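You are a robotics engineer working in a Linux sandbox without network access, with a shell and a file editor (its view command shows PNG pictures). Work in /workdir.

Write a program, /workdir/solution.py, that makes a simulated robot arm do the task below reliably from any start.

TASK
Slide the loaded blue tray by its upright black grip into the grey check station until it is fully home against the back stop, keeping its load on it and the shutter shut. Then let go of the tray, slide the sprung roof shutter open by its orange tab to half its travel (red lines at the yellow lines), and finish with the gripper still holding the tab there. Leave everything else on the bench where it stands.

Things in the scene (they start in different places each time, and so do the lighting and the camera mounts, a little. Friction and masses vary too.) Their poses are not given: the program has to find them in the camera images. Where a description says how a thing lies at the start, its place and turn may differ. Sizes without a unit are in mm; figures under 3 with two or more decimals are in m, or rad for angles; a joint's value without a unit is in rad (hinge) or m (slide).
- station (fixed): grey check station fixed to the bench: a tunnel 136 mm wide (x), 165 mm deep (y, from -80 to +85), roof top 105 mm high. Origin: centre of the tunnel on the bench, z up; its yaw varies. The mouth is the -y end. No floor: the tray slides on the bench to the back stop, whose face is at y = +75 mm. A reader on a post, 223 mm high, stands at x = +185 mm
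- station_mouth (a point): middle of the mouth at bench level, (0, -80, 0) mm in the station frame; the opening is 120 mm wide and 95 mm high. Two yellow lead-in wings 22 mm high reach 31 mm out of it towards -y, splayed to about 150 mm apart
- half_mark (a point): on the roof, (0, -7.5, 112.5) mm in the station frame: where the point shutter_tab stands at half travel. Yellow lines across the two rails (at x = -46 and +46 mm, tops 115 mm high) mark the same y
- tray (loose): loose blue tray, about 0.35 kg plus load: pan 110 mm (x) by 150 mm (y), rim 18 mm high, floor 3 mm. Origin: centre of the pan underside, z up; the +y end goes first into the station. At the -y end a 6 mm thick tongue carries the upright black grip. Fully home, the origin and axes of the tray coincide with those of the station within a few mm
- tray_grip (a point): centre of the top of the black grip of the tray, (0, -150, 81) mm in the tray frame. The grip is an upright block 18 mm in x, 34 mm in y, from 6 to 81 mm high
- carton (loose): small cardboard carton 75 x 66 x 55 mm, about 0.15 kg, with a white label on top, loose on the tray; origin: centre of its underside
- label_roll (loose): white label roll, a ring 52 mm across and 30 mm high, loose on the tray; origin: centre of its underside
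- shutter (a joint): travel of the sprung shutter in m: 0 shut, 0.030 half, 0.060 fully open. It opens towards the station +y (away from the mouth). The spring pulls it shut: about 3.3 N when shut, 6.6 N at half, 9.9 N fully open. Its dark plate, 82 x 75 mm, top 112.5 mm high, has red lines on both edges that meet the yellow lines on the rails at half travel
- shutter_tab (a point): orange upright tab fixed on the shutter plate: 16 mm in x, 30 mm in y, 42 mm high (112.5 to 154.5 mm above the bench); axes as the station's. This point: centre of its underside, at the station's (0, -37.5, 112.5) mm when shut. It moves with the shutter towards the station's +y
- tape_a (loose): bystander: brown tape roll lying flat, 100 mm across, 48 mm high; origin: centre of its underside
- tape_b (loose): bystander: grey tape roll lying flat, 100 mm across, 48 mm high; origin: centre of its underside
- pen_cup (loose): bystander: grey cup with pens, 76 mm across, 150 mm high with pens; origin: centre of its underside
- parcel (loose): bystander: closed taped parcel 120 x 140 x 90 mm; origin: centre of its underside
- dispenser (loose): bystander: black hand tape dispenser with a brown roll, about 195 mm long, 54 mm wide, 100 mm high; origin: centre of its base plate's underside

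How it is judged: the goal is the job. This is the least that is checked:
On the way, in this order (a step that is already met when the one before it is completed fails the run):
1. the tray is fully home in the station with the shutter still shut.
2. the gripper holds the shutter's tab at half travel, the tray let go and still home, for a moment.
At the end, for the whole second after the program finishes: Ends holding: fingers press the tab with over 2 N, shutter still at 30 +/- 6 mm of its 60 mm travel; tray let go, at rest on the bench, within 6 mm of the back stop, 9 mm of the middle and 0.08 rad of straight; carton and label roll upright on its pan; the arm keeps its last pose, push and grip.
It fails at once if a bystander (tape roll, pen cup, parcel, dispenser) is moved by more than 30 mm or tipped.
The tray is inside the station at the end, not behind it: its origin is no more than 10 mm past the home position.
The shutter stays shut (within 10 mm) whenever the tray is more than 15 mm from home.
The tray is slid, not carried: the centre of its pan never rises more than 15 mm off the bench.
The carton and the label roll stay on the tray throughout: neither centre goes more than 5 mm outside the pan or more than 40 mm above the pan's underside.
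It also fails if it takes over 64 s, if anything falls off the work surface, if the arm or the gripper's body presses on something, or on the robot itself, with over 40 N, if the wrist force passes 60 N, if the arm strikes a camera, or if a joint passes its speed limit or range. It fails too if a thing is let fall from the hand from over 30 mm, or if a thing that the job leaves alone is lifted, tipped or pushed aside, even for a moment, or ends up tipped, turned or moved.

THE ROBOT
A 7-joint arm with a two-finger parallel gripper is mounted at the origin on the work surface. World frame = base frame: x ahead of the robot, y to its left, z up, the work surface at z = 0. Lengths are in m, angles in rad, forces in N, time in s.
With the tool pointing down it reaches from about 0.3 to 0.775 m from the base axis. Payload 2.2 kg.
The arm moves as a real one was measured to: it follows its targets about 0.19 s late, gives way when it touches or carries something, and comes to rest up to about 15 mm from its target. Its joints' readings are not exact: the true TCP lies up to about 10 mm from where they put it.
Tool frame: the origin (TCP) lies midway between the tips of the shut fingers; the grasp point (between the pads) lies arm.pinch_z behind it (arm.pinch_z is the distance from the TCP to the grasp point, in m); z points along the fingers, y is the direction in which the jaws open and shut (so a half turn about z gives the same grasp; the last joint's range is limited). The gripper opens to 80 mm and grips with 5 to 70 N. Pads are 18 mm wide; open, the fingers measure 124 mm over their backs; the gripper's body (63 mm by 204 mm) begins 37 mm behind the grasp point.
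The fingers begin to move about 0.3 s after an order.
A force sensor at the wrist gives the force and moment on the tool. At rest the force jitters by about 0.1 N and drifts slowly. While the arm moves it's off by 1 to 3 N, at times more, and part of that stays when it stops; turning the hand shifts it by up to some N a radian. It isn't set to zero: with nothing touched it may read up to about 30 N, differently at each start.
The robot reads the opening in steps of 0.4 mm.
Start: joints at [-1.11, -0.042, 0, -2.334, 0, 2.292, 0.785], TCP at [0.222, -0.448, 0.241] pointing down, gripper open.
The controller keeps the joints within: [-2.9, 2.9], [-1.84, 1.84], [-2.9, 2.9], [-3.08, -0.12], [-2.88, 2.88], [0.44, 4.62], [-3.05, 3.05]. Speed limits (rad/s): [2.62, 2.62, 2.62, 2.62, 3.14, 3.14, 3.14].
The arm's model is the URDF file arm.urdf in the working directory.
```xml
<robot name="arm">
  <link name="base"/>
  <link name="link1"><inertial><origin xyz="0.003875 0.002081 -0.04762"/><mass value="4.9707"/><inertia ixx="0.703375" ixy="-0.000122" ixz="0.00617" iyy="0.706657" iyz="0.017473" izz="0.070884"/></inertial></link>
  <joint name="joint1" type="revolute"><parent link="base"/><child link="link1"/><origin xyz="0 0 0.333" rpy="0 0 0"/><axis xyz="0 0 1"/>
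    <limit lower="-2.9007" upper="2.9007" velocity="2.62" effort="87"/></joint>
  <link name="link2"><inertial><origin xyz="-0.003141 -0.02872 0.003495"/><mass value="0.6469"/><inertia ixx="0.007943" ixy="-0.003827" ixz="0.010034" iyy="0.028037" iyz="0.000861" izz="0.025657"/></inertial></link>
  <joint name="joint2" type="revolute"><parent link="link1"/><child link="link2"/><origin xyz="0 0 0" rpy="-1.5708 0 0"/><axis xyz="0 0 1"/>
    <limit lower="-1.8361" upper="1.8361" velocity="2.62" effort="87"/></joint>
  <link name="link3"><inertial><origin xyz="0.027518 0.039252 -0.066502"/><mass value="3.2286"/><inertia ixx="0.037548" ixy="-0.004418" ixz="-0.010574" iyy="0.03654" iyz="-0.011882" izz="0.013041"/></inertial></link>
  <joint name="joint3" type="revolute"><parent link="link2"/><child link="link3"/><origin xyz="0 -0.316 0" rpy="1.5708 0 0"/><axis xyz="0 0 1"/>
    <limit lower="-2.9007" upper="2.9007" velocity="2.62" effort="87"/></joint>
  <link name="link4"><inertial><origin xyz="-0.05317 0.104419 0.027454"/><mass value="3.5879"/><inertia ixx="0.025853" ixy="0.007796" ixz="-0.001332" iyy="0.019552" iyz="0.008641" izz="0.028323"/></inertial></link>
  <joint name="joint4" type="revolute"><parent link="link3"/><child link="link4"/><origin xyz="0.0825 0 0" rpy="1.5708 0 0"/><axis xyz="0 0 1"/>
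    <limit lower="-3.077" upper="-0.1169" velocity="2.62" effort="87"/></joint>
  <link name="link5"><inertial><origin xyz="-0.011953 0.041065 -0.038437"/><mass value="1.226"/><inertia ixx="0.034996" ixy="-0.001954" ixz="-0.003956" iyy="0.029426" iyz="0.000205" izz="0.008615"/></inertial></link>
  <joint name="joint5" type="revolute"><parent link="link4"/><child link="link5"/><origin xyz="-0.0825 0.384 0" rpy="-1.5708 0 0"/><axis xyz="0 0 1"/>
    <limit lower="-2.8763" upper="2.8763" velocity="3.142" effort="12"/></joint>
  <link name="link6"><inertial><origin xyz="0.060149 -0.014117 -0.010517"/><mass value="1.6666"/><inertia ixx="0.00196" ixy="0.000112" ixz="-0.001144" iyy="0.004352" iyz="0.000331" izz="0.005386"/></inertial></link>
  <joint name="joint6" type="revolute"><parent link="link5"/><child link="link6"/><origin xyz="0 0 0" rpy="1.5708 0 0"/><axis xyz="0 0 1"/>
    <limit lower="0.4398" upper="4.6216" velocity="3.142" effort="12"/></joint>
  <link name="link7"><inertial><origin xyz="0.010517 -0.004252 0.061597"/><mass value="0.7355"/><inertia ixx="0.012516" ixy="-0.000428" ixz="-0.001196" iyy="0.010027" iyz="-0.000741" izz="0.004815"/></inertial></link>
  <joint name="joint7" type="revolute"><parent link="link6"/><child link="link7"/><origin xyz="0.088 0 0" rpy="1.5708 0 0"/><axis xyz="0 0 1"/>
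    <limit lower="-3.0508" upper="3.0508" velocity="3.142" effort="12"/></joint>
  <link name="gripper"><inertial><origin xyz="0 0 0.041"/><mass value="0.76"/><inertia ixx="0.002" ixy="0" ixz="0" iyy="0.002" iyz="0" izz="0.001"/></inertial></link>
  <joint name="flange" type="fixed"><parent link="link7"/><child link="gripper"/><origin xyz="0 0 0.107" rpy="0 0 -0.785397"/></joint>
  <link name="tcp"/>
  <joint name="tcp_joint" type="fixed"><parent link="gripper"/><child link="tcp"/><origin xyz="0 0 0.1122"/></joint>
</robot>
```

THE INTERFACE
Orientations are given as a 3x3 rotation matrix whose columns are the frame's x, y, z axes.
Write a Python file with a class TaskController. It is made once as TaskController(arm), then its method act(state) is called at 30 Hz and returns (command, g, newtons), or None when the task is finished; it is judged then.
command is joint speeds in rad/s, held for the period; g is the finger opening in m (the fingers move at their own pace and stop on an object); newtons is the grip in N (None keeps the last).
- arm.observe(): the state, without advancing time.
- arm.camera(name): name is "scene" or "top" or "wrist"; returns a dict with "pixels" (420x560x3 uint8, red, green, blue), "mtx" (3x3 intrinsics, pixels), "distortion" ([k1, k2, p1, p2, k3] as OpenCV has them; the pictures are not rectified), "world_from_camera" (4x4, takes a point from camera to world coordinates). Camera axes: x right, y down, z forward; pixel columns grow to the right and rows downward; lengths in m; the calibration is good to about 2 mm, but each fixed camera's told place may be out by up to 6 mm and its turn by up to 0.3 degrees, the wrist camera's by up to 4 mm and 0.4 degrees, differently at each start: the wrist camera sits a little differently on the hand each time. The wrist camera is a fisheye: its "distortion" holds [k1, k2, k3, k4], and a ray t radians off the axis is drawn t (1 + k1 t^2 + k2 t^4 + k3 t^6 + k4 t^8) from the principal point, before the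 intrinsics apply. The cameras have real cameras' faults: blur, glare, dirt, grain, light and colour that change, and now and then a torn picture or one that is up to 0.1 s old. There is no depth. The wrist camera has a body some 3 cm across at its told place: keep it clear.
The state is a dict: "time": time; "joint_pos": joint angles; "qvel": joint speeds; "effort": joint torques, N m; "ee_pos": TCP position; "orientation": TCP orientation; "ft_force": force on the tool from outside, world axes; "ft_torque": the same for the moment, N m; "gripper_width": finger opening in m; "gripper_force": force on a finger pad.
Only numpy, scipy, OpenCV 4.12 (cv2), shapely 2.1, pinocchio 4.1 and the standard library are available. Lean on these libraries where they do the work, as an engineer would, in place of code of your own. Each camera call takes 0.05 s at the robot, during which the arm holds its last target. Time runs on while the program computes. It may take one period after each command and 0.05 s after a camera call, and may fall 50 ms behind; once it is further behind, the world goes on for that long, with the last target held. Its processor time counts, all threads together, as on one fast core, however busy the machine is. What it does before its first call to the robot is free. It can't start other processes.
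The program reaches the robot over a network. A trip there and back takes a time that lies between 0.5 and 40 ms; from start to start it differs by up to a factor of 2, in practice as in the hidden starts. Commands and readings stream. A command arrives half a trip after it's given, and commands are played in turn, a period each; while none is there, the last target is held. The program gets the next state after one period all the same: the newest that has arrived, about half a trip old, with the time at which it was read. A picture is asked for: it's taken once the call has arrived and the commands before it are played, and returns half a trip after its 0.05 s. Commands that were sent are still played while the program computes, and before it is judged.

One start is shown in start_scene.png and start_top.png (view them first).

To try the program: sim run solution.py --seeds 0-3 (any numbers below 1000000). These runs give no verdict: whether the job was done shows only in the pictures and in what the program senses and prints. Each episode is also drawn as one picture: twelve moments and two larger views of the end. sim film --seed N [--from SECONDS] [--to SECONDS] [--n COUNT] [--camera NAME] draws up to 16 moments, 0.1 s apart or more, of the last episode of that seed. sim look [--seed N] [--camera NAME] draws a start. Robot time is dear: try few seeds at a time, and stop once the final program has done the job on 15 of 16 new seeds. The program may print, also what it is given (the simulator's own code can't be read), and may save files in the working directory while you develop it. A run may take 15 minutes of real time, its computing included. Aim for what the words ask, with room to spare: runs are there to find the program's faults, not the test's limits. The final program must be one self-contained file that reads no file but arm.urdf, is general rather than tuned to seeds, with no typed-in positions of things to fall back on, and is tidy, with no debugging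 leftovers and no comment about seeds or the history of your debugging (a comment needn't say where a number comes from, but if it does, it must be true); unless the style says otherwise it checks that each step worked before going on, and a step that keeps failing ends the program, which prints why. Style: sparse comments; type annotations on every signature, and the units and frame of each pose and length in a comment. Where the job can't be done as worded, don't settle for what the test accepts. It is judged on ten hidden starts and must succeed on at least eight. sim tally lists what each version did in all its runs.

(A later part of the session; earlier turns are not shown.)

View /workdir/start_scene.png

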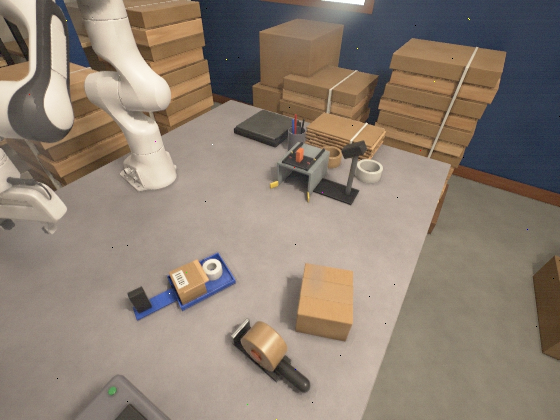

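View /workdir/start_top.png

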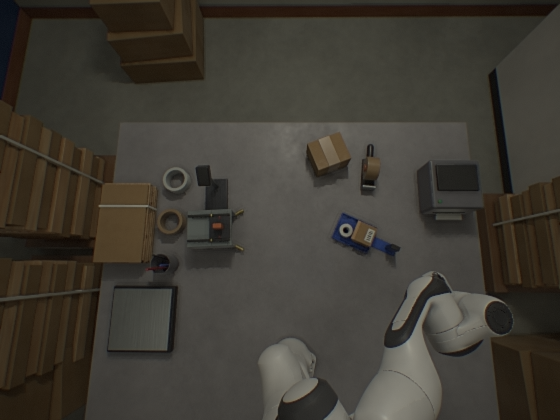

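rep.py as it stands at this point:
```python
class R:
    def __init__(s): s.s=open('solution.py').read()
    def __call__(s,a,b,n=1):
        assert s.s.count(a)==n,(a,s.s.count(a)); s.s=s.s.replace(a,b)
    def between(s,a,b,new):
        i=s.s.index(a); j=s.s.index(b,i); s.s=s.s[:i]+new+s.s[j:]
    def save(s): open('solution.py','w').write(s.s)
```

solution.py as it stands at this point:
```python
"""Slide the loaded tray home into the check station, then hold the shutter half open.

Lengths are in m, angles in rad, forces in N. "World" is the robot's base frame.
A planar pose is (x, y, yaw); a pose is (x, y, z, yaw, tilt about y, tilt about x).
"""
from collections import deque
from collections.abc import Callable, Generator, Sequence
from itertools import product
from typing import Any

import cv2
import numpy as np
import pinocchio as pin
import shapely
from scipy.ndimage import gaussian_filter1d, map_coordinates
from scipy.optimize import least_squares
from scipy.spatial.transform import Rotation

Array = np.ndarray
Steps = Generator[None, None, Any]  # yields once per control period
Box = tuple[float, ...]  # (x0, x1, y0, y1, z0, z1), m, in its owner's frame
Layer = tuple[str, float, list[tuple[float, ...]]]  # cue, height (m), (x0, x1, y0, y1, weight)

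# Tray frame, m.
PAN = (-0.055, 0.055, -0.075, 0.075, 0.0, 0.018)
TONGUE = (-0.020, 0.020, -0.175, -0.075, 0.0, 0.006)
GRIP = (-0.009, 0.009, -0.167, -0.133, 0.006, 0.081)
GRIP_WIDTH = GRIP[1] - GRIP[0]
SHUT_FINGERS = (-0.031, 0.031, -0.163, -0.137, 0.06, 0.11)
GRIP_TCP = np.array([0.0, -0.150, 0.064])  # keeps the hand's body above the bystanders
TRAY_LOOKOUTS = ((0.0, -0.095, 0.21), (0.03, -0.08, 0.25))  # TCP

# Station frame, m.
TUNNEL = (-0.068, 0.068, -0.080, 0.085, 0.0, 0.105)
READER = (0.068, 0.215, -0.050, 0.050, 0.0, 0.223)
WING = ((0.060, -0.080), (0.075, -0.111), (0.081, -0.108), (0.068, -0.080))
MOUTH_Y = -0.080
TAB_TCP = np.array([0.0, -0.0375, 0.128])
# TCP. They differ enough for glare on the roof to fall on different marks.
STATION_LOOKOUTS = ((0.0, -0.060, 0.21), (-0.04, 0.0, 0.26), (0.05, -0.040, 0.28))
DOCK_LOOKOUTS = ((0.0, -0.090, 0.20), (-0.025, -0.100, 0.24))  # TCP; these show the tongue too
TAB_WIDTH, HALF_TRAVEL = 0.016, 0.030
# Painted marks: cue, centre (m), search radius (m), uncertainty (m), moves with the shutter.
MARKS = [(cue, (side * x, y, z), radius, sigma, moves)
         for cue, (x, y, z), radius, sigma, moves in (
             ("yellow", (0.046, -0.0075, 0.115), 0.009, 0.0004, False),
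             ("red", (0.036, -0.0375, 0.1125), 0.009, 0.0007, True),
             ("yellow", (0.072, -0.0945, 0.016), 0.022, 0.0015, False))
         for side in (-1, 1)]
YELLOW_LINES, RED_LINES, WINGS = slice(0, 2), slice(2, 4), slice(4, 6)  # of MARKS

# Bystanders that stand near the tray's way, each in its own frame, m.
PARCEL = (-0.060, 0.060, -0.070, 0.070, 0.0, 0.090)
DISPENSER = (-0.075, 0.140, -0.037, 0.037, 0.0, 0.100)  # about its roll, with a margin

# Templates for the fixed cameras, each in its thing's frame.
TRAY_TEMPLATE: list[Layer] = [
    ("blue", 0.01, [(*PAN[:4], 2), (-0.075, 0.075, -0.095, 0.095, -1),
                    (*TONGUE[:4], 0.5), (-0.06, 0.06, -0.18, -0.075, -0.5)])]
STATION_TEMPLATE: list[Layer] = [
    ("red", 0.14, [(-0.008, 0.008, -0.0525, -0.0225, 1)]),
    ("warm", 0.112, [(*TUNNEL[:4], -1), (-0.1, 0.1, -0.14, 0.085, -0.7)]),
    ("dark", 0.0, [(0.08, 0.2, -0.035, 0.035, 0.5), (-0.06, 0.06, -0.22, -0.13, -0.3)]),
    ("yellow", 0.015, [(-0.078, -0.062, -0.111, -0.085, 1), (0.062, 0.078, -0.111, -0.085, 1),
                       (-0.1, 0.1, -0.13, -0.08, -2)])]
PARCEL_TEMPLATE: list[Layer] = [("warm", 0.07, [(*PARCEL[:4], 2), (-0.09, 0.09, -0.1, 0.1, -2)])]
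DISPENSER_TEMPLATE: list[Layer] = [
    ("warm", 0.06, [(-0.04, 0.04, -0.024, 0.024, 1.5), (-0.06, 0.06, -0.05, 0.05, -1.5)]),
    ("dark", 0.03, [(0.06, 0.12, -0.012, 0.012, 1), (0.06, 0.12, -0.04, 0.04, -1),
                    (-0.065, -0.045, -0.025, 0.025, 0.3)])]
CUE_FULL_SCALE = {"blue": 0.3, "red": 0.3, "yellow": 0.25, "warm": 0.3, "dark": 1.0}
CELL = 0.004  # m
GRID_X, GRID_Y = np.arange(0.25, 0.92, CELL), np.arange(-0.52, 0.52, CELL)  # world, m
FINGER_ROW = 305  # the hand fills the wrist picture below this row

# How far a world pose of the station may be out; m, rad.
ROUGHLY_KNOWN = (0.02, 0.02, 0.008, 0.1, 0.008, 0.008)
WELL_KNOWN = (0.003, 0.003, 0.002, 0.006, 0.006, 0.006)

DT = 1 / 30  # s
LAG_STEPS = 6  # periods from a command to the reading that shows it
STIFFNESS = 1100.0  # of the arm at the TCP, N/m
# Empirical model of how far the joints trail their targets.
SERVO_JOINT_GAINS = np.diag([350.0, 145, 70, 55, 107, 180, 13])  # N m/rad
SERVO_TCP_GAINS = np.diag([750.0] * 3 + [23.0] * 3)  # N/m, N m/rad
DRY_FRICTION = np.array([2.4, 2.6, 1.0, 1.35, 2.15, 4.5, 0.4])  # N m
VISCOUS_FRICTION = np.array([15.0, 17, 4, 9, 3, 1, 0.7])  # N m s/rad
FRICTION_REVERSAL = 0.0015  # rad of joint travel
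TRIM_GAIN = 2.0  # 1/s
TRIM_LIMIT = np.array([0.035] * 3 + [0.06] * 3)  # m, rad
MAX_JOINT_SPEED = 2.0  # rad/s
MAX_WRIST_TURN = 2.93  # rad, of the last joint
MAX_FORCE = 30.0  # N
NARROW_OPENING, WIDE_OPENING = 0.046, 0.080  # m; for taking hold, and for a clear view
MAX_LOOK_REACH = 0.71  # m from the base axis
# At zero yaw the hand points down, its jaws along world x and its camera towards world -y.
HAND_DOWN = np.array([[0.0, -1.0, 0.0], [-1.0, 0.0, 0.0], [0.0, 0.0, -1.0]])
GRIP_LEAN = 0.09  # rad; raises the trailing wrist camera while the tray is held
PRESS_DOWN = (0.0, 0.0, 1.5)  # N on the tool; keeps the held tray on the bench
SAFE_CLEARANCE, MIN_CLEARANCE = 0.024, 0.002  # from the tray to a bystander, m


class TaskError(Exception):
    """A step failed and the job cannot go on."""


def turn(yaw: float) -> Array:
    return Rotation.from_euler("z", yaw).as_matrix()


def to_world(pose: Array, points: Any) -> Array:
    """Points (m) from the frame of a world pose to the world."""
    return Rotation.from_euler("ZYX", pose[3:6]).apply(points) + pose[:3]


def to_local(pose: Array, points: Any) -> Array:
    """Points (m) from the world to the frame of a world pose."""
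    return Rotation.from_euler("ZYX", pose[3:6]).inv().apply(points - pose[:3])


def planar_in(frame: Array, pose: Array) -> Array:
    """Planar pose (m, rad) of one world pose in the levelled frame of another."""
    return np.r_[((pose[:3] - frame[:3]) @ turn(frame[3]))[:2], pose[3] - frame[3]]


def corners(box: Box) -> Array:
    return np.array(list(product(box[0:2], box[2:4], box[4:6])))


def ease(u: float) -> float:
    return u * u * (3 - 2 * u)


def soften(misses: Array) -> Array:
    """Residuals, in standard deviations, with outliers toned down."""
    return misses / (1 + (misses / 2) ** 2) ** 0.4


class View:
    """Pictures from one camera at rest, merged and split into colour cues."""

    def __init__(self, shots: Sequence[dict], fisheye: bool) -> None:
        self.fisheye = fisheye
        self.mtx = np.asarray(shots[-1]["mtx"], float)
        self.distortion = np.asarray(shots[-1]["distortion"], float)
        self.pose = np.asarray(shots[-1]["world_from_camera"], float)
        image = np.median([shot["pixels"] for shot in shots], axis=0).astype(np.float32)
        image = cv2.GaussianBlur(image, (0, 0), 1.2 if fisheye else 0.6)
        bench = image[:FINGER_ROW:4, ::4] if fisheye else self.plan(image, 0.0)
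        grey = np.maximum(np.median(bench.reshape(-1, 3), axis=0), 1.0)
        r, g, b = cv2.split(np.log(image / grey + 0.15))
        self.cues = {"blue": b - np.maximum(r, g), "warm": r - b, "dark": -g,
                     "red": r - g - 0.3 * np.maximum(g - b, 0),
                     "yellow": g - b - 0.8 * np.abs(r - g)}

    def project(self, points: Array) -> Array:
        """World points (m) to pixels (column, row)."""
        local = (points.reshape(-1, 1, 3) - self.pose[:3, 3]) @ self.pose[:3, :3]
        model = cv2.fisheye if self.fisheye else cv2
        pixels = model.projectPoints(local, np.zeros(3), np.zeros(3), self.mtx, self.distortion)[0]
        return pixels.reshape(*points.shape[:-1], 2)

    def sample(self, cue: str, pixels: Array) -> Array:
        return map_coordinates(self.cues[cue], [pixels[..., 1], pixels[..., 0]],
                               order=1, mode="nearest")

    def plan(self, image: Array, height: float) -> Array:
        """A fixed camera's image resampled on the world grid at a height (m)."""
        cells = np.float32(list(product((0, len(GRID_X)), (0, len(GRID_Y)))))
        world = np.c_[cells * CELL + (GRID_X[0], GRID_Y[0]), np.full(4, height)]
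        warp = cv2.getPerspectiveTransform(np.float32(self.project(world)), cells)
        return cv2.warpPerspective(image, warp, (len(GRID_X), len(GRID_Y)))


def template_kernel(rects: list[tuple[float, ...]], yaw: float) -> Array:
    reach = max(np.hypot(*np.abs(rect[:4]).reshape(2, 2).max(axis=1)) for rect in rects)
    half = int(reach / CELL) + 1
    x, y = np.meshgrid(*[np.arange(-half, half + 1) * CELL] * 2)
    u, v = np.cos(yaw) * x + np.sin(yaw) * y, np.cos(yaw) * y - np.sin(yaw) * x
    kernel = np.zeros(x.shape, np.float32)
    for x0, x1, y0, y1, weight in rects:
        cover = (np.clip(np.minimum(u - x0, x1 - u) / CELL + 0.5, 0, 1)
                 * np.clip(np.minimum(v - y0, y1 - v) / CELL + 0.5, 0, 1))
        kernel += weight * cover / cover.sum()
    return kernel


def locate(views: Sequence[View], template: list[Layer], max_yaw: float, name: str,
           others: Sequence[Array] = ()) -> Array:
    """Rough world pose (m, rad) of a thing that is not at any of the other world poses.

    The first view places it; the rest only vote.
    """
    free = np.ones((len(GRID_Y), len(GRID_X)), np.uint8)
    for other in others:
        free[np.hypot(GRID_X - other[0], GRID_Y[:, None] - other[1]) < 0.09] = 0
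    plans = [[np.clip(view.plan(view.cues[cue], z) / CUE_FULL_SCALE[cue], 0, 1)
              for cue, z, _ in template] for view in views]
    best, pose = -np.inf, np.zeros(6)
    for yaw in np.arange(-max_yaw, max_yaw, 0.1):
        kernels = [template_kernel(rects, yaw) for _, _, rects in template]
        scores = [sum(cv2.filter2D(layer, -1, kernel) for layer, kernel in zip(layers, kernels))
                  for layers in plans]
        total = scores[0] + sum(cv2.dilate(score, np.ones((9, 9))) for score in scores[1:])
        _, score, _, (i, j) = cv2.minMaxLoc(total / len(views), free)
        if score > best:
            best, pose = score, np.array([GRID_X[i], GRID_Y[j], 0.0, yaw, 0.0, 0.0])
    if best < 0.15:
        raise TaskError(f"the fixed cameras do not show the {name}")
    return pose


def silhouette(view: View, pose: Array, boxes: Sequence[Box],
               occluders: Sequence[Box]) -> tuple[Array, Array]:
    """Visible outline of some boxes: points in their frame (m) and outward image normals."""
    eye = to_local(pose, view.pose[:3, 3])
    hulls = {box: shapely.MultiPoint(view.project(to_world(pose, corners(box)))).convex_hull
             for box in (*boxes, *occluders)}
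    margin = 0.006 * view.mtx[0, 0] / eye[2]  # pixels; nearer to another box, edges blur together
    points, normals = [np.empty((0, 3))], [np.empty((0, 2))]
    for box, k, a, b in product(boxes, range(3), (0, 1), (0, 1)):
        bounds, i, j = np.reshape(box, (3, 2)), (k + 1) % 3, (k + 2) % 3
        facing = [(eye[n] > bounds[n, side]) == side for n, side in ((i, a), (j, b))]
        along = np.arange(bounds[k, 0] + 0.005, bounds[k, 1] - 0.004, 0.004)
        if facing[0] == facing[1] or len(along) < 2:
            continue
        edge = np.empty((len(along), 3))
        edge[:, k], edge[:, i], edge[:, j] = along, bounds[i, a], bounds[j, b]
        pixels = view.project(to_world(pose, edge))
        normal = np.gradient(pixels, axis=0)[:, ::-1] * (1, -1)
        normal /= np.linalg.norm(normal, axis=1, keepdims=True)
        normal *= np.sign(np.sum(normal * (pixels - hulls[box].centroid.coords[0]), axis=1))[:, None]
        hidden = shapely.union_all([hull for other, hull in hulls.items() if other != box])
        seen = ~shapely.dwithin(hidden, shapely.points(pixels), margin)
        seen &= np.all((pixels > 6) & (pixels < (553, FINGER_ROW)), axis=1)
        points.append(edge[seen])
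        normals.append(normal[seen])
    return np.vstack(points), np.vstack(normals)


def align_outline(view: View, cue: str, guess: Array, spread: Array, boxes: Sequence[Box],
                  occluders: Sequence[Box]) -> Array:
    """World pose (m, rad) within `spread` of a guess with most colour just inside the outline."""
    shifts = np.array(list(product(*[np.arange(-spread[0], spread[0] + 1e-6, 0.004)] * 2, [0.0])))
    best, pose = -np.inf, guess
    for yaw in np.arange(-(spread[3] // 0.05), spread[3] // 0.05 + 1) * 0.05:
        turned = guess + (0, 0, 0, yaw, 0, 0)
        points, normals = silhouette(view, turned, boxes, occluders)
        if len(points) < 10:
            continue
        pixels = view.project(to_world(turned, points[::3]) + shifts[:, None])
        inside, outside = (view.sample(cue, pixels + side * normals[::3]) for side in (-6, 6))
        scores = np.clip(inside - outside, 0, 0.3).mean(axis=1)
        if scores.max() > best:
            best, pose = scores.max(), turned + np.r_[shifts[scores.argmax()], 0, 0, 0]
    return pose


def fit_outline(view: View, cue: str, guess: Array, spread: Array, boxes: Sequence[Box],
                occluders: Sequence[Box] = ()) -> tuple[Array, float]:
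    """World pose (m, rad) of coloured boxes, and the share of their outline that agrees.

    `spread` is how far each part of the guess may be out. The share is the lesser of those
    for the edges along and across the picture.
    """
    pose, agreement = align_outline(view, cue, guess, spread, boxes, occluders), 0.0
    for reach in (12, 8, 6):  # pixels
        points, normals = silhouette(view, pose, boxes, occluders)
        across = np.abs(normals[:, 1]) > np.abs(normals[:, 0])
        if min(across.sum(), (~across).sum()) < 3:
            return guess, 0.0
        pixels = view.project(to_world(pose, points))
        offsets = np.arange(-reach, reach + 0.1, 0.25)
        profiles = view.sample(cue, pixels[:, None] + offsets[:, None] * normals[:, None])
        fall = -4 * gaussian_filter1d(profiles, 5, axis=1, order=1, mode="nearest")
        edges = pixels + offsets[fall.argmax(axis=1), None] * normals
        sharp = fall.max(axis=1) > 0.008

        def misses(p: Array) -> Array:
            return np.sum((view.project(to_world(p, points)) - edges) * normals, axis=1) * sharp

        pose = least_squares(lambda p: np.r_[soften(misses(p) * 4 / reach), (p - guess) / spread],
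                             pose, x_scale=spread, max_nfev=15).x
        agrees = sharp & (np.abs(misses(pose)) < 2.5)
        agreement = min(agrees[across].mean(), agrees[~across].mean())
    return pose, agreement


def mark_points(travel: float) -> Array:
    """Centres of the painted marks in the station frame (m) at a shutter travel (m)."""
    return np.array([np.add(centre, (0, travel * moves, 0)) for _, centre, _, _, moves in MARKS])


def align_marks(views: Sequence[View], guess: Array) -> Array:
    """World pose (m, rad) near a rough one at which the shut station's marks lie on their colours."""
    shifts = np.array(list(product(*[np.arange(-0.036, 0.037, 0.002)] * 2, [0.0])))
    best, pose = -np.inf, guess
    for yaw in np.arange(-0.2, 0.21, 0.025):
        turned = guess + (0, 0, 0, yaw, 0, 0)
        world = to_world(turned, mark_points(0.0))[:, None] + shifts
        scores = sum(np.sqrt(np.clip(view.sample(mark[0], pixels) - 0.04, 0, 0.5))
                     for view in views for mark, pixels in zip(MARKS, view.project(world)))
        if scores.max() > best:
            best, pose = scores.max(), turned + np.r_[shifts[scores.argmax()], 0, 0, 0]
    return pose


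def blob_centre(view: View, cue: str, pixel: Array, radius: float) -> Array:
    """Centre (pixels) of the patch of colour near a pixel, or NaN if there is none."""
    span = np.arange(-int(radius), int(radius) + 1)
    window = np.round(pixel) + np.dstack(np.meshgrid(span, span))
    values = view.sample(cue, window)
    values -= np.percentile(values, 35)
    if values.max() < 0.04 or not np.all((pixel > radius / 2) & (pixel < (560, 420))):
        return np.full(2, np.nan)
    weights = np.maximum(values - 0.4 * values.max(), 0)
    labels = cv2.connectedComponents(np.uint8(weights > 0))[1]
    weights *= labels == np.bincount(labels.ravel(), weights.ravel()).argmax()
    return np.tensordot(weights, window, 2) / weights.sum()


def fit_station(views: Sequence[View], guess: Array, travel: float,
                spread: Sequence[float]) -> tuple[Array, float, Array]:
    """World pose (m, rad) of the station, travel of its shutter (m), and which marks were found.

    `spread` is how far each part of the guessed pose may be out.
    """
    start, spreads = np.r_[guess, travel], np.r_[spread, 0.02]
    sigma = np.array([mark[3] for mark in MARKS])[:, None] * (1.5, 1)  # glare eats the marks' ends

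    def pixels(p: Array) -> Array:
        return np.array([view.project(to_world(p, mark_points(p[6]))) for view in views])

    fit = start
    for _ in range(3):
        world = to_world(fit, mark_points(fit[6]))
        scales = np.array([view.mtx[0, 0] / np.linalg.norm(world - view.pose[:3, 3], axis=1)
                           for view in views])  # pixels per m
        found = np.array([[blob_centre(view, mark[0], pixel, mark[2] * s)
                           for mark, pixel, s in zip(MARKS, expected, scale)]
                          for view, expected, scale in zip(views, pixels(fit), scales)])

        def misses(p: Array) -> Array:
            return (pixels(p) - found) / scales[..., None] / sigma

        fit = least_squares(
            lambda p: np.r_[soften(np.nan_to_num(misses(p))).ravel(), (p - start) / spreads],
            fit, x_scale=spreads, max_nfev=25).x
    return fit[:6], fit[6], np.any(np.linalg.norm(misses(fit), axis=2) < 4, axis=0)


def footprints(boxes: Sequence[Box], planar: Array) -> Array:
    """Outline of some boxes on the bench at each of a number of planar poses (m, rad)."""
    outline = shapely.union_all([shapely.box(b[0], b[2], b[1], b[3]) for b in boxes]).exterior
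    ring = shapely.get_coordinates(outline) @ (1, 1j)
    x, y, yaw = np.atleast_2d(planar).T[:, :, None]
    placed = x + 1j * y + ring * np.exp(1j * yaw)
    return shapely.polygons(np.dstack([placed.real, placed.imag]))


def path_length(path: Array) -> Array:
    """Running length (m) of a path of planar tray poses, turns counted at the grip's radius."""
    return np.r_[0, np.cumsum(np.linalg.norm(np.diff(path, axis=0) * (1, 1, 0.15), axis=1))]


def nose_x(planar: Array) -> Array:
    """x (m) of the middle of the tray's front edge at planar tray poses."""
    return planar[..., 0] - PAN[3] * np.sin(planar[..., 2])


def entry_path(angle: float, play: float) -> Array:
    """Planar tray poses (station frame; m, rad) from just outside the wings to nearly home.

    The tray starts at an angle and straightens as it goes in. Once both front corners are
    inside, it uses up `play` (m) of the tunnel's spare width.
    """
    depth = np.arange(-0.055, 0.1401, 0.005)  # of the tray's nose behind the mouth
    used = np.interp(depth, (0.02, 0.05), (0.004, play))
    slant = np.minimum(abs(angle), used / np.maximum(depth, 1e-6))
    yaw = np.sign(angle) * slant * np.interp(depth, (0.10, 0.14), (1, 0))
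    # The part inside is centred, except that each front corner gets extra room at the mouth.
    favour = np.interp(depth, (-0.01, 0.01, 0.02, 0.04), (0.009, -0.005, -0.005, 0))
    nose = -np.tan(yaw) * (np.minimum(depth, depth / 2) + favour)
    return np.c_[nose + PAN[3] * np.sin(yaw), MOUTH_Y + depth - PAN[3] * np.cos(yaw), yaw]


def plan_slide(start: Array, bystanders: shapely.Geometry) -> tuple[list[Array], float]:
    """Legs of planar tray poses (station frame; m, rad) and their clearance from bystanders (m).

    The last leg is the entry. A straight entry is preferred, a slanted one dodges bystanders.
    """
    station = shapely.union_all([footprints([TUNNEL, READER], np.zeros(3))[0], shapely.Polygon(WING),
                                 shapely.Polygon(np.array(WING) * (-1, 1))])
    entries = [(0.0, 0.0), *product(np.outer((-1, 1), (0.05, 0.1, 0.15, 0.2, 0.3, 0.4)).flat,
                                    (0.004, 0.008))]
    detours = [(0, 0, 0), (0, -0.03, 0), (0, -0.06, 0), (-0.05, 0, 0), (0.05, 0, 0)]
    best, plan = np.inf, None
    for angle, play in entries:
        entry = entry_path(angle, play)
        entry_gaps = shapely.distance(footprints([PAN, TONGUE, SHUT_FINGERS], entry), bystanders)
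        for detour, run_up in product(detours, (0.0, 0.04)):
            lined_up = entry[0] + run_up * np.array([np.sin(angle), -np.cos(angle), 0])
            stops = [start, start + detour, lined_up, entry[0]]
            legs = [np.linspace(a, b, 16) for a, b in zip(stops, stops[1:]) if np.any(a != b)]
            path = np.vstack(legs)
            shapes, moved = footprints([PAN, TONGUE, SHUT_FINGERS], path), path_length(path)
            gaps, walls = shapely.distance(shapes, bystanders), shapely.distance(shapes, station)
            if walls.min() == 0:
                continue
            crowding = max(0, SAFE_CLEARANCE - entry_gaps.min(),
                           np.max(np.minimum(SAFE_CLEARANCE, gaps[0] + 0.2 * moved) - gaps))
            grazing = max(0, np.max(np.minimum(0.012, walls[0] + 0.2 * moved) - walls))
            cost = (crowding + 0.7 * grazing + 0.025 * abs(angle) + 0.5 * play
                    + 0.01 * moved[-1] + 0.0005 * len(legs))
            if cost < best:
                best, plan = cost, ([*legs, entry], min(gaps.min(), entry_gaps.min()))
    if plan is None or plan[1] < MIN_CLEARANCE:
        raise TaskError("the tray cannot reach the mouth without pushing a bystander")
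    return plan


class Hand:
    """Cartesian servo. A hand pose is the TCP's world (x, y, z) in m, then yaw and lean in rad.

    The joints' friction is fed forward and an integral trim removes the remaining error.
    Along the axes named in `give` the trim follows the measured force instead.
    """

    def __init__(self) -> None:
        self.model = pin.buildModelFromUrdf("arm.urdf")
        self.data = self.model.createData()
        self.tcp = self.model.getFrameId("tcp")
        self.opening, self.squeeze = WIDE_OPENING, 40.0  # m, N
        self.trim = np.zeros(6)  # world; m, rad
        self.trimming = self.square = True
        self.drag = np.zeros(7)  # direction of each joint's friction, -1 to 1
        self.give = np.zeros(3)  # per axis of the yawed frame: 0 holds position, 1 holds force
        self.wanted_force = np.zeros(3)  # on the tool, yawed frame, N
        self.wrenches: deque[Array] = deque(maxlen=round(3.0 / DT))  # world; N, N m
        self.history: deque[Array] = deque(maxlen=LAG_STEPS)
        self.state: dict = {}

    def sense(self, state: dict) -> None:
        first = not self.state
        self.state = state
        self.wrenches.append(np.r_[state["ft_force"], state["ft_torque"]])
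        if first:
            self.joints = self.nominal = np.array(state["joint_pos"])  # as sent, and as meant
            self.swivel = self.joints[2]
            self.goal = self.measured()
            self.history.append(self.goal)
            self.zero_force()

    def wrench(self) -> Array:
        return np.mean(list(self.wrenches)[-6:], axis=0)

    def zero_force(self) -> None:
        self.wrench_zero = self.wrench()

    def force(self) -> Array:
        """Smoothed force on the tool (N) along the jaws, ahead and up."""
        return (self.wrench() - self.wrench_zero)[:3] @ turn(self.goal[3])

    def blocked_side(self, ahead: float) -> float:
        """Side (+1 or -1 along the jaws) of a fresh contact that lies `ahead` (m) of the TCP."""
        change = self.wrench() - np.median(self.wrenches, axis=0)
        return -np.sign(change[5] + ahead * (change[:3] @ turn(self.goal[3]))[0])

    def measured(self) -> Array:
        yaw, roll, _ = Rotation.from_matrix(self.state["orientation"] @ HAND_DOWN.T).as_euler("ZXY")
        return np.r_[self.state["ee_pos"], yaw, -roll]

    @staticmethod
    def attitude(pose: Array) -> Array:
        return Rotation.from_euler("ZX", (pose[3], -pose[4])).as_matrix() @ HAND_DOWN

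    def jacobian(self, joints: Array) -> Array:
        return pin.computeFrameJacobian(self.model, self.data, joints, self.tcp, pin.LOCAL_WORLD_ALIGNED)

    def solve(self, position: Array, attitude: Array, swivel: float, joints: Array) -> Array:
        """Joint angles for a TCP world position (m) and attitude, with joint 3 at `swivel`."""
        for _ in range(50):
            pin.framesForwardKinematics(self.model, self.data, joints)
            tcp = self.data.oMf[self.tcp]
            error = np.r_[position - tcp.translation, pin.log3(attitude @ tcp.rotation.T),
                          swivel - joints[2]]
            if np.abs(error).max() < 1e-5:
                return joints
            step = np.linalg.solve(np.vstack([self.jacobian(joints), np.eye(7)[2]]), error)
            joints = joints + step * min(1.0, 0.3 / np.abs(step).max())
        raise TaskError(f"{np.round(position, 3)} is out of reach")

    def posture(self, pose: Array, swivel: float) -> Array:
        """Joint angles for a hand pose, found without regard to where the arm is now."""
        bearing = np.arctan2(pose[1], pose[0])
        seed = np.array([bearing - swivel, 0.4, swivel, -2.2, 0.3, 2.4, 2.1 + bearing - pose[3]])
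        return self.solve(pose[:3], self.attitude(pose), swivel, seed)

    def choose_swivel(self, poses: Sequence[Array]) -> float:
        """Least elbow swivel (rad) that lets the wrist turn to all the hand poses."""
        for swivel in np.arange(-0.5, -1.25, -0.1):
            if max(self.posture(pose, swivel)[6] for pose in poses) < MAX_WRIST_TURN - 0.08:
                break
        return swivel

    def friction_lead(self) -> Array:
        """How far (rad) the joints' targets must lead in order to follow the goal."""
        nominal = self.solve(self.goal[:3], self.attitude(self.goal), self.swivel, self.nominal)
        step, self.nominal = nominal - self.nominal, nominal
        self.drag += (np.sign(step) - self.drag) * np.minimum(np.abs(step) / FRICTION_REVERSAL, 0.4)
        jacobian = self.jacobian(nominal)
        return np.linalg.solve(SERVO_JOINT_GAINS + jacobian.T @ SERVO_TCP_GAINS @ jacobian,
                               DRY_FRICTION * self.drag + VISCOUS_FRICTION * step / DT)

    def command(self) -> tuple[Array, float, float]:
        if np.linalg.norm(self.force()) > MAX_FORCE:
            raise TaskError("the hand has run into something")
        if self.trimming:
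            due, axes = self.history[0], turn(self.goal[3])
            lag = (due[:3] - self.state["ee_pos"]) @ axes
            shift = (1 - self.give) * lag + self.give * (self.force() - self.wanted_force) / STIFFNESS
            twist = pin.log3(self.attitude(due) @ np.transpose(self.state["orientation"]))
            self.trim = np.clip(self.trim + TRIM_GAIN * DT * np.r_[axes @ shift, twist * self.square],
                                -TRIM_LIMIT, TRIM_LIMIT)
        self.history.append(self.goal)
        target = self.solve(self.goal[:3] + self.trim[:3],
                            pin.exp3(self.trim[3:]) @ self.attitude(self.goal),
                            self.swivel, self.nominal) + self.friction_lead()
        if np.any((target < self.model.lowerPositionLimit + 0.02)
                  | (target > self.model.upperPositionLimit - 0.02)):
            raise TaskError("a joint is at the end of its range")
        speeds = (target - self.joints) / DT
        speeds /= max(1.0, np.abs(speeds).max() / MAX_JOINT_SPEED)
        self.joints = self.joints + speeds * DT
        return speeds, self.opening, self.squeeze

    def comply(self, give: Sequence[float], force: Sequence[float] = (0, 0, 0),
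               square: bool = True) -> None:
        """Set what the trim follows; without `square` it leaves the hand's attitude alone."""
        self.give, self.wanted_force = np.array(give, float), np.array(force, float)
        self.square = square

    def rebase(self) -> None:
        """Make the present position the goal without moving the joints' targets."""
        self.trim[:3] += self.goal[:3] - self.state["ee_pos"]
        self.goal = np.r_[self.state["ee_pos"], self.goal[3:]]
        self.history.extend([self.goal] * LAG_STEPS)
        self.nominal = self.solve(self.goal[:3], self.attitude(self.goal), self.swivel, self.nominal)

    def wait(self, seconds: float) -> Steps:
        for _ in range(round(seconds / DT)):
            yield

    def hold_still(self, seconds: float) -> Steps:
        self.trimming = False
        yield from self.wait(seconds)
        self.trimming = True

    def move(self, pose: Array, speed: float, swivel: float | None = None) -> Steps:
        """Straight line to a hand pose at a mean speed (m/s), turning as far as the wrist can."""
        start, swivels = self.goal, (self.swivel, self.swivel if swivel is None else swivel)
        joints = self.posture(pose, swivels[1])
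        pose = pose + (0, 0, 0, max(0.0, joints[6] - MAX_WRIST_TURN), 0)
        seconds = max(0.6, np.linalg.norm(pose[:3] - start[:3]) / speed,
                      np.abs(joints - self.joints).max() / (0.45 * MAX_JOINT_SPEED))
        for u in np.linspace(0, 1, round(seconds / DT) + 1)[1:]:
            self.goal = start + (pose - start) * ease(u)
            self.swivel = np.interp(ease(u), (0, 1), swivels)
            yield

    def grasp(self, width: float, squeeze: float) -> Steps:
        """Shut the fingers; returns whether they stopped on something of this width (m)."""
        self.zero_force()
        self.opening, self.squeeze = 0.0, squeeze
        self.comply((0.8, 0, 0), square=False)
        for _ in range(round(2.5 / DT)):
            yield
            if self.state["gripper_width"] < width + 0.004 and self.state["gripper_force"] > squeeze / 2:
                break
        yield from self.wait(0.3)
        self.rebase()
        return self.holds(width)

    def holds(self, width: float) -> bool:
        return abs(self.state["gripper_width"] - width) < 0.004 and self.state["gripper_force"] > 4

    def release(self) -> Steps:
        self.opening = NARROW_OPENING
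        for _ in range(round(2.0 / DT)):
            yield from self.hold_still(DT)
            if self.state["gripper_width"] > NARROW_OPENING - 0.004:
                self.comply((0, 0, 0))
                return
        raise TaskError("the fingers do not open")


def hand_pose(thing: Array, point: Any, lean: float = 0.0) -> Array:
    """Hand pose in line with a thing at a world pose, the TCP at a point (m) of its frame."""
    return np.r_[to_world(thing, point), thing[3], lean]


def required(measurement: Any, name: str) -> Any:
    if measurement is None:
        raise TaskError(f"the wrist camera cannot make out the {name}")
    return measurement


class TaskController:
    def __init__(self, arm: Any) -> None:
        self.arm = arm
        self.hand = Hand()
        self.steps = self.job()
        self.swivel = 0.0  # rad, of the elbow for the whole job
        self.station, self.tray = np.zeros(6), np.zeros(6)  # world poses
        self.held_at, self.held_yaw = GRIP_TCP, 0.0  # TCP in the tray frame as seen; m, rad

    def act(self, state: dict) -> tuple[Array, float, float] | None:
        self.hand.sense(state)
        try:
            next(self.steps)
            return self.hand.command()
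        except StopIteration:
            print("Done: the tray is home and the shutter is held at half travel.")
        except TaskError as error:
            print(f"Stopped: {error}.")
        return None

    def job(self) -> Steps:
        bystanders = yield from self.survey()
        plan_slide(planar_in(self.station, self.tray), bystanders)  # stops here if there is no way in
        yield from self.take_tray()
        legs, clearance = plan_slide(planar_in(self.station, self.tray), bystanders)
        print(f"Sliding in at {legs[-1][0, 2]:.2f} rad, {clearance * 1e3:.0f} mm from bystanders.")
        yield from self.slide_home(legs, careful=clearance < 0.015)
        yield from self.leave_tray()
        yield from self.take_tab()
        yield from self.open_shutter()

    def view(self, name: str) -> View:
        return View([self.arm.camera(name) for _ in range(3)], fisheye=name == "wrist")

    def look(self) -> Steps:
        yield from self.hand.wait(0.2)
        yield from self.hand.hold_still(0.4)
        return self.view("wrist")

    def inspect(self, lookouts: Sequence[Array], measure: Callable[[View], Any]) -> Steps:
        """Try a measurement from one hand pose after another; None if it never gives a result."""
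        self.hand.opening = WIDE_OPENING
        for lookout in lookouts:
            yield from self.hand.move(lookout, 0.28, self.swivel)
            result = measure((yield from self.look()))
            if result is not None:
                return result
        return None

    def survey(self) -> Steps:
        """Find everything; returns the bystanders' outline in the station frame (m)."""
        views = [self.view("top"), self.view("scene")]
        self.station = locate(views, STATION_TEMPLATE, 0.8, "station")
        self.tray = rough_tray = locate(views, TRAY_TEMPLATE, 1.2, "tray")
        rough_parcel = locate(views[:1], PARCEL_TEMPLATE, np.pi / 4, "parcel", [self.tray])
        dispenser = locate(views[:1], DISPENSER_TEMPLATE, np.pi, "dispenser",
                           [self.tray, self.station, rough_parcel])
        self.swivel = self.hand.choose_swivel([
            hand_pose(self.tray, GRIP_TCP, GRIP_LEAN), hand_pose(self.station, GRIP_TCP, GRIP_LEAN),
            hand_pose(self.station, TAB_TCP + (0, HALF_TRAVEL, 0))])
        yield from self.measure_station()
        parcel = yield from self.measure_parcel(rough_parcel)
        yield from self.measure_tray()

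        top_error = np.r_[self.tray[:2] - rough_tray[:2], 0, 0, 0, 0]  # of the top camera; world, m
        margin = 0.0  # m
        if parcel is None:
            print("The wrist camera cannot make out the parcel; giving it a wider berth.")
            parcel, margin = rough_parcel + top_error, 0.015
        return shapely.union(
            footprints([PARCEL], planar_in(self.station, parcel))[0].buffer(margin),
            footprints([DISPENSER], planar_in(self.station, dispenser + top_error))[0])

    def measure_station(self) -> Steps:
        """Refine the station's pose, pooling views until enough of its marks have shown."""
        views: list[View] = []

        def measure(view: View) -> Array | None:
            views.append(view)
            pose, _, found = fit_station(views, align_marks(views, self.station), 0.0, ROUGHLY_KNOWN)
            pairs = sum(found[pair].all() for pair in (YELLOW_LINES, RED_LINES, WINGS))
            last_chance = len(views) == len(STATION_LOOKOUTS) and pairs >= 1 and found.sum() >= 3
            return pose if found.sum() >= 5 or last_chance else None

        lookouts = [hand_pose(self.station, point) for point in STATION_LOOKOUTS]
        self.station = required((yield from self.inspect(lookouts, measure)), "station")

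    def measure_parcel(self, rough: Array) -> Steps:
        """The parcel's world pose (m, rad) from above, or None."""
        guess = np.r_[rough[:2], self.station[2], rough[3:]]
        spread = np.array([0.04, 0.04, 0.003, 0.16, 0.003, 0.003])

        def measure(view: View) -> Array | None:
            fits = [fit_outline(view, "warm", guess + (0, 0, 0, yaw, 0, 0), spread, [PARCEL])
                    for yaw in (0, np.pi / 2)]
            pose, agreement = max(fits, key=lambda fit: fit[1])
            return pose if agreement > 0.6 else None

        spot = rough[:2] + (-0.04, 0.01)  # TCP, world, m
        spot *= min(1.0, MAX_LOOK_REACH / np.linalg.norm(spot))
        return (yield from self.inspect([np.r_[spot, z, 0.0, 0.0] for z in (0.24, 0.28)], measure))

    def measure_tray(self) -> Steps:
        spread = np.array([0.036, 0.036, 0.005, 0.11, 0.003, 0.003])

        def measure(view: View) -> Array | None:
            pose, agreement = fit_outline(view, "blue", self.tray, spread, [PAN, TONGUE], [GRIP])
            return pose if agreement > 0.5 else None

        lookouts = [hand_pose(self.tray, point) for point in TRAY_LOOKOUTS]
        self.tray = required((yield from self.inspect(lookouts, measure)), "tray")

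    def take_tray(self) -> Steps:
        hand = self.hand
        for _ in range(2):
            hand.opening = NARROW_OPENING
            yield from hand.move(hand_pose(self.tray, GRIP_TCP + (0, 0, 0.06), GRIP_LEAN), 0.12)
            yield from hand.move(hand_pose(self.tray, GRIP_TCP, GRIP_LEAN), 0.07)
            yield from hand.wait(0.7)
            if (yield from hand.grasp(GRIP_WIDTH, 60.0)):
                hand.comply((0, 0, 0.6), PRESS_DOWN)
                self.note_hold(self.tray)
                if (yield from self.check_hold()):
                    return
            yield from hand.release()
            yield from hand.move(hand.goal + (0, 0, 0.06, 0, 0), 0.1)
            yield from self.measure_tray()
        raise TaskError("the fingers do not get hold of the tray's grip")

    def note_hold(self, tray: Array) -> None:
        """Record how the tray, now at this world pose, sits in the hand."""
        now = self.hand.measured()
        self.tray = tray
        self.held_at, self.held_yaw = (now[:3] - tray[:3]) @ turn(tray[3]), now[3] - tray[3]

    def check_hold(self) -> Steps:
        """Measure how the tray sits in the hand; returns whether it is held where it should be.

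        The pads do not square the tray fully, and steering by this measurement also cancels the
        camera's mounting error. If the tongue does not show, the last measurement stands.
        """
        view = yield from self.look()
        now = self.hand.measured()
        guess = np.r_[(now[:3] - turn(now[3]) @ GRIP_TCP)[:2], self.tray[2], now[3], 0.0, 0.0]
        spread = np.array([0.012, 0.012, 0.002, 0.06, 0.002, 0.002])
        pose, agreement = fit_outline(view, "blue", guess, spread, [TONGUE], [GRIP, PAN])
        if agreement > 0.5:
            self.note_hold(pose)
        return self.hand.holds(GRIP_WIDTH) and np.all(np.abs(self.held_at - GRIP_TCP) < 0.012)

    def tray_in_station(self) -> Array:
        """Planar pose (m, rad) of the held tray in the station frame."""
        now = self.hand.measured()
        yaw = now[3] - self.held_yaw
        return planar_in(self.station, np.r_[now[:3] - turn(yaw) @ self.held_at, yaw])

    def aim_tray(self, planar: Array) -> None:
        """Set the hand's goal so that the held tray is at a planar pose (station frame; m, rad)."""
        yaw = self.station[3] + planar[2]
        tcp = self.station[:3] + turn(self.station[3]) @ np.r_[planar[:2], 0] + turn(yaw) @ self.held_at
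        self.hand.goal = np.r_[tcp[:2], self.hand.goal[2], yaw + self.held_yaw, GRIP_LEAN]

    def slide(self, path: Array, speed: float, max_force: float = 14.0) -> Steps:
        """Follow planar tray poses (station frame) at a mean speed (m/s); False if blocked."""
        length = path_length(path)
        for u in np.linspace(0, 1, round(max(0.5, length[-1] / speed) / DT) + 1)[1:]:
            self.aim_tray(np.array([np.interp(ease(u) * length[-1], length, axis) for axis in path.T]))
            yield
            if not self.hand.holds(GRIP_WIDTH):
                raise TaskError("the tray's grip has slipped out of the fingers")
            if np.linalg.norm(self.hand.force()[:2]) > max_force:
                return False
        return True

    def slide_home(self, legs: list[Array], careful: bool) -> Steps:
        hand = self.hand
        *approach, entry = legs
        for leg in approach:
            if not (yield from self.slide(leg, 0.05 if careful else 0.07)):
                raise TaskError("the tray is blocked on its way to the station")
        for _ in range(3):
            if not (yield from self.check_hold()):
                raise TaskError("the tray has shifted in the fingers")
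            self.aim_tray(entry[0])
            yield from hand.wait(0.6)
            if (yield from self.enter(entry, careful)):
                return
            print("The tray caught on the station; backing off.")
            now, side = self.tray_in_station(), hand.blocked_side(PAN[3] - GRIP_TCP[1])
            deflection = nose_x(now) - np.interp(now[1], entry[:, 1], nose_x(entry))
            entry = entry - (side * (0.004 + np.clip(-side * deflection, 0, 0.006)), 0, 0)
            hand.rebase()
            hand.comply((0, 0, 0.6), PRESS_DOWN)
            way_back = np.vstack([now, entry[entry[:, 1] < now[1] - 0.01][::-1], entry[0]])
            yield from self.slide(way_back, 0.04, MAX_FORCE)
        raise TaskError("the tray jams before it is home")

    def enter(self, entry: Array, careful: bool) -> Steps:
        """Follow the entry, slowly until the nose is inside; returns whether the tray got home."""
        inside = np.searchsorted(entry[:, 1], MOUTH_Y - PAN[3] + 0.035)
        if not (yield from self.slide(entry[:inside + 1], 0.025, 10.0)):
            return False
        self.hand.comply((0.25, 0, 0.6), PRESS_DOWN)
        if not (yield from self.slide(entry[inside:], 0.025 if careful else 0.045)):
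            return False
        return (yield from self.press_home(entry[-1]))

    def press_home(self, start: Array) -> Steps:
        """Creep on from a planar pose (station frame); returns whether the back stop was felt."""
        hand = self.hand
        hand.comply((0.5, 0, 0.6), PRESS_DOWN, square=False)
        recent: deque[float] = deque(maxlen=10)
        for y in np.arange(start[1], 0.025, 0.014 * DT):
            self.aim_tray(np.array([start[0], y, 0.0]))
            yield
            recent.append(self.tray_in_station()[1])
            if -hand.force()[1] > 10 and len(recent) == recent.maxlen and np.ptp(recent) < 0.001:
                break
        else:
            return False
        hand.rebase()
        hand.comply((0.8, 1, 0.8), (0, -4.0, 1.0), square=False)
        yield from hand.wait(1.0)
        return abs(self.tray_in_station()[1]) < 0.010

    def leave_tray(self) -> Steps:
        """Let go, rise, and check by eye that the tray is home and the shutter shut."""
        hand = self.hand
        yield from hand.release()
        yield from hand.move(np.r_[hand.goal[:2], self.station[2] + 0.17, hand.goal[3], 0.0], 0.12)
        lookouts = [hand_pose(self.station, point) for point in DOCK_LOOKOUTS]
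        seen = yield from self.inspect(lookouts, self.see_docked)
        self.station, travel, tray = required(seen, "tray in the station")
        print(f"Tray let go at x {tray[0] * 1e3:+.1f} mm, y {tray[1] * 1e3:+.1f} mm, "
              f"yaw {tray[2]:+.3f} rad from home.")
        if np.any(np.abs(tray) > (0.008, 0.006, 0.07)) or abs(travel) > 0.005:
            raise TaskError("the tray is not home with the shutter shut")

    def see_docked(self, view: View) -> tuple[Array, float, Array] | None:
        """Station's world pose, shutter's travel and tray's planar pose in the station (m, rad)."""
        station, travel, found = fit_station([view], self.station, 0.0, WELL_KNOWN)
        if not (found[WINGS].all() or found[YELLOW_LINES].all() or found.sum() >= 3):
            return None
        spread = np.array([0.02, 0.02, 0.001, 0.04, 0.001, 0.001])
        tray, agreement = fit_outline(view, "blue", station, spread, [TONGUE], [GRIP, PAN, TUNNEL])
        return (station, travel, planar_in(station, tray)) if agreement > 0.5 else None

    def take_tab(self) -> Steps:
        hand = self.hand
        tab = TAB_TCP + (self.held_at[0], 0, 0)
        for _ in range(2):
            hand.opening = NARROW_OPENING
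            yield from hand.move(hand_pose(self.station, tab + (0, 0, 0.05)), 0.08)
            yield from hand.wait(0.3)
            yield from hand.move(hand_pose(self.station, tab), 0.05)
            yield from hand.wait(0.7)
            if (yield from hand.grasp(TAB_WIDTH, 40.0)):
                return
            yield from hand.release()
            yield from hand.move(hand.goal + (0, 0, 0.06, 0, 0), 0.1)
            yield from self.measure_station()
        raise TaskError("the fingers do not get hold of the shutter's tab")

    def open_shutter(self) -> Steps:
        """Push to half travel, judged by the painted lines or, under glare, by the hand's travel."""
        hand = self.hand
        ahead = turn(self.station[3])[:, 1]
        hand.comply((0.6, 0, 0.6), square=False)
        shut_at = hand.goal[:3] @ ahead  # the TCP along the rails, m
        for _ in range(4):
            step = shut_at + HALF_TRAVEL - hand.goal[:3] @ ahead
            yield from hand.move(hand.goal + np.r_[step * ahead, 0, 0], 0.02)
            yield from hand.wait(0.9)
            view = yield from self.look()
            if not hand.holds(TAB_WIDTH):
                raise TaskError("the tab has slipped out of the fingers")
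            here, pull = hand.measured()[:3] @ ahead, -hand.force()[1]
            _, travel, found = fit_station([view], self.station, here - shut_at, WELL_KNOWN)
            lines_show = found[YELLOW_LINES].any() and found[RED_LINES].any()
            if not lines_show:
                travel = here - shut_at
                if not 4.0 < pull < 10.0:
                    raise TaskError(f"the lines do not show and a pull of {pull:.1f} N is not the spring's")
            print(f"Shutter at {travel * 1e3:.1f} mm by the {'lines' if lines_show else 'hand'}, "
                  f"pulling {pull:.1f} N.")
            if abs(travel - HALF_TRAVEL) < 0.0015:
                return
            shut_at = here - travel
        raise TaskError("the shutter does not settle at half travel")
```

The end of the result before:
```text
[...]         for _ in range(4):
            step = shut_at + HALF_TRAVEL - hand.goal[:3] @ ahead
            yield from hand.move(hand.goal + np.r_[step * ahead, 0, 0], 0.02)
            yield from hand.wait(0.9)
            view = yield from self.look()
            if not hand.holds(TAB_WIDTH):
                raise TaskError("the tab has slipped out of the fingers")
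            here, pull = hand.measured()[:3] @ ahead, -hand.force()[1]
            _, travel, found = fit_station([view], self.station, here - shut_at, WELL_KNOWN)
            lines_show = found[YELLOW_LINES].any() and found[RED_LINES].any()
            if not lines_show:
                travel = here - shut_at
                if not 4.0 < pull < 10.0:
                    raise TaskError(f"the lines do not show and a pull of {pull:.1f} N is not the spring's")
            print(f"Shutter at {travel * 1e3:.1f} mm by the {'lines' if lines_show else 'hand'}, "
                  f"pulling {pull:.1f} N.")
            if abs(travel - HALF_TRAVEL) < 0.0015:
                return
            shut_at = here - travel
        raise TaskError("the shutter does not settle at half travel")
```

```bash
cd /workdir; python3 - <<'E'
from rep import R
rep=R()
rep('''        self.state: dict = {}
''','''        self.state: dict = {}
        self.joints = self.nominal = np.zeros(7)  # targets as sent, and the posture meant; rad
        self.goal, self.swivel = np.zeros(5), 0.0  # hand pose; joint 3, rad
        self.wrench_zero = np.zeros(6)
''')
rep('np.array(state["joint_pos"])  # as sent, and as meant','np.array(state["joint_pos"])')
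rep('yaw, roll, _ =','yaw, tilt, _ =');rep('yaw, -roll]','yaw, -tilt]')
rep('''        return pin.computeFrameJacobian(self.model, self.data, joints, self.tcp, pin.LOCAL_WORLD_ALIGNED)''','''        return pin.computeFrameJacobian(self.model, self.data, joints, self.tcp,
                                        pin.LOCAL_WORLD_ALIGNED)''')
rep('''            if self.state["gripper_width"] < width + 0.004 and self.state["gripper_force"] > squeeze / 2:''','''            if self.holds(width) and self.state["gripper_force"] > squeeze / 2:''')
rep('f"the lines do not show and a pull of {pull:.1f} N is not the spring\'s"','f"the lines do not show and the spring pulls {pull:.1f} N"')
rep('''# Templates for the fixed cameras, each in its thing's frame.''','''# Templates for the fixed cameras, each in its thing's frame, m.''')
rep('''        spread = np.array([0.04, 0.04, 0.003, 0.16, 0.003, 0.003])''','''        spread = np.array([0.04, 0.04, 0.003, 0.16, 0.003, 0.003])  # world; m, rad''')
rep('0.11, 0.003, 0.003])','0.11, 0.003, 0.003])  # world; m, rad')
rep('0.06, 0.002, 0.002])','0.06, 0.002, 0.002])  # world; m, rad')
rep('0.04, 0.001, 0.001])','0.04, 0.001, 0.001])  # world; m, rad')
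rep('(-0.05, 0, 0), (0.05, 0, 0)]','(-0.05, 0, 0), (0.05, 0, 0)]  # station frame, m')
rep('tab = TAB_TCP + (self.held_at[0], 0, 0)','tab = TAB_TCP + (self.held_at[0], 0, 0)  # station frame, m; allows for the camera\'s offset')
rep.save()
E
sim run solution.py --seeds 1000-1003
```

```text
seed 1000: ran (36.05 s, 0.96 s of it while the program computed)
  peaks (forces smoothed over 0.04 s; joint_speed as a share of its limit): {'wrist_N': 12.65, 'joint_speed': 0.49}
  printed:
    Sliding in at 0.00 rad, 66 mm from bystanders.
    Tray let go at x +1.9 mm, y -1.5 mm, yaw +0.001 rad from home.
    Shutter at 29.7 mm by the lines, pulling 7.0 N.
    Done: the tray is home and the shutter is held at half travel.
seed 1001: ran (42.78 s, 1.01 s of it while the program computed)
  peaks (forces smoothed over 0.04 s; joint_speed as a share of its limit): {'wrist_N': 13.97, 'joint_speed': 0.51}
  printed:
    Sliding in at 0.00 rad, 103 mm from bystanders.
    The tray caught on the station; backing off.
    Tray let go at x -2.3 mm, y -2.0 mm, yaw +0.002 rad from home.
    Shutter at 29.4 mm by the lines, pulling 7.0 N.
    Done: the tray is home and the shutter is held at half travel.
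seed 1002: ran (35.55 s, 0.97 s of it while the program computed)
  peaks (forces smoothed over 0.04 s; joint_speed as a share of its limit): {'wrist_N': 12.99, 'joint_speed': 0.54}
  printed:
    Sliding in at 0.00 rad, 59 mm from bystanders.
    Tray let go at x +1.9 mm, y -1.6 mm, yaw -0.011 rad from home.
    Shutter at 29.3 mm by the lines, pulling 7.0 N.
    Done: the tray is home and the shutter is held at half travel.
seed 1003: ran (35.23 s, 0.97 s of it while the program computed)
  peaks (forces smoothed over 0.04 s; joint_speed as a share of its limit): {'wrist_N': 13.31, 'joint_speed': 0.58}
  printed:
    Sliding in at 0.00 rad, 185 mm from bystanders.
    Tray let go at x +3.3 mm, y -1.4 mm, yaw -0.009 rad from home.
    Shutter at 29.4 mm by the lines, pulling 7.2 N.
    Done: the tray is home and the shutter is held at half travel.
seed 1000 drawn, picture: /workdir/pics/film_20_1000.png
seed 1001 drawn, picture: /workdir/pics/film_20_1001.png
seed 1002 drawn, picture: /workdir/pics/film_20_1002.png
seed 1003 drawn, picture: /workdir/pics/film_20_1003.png
4 run
```

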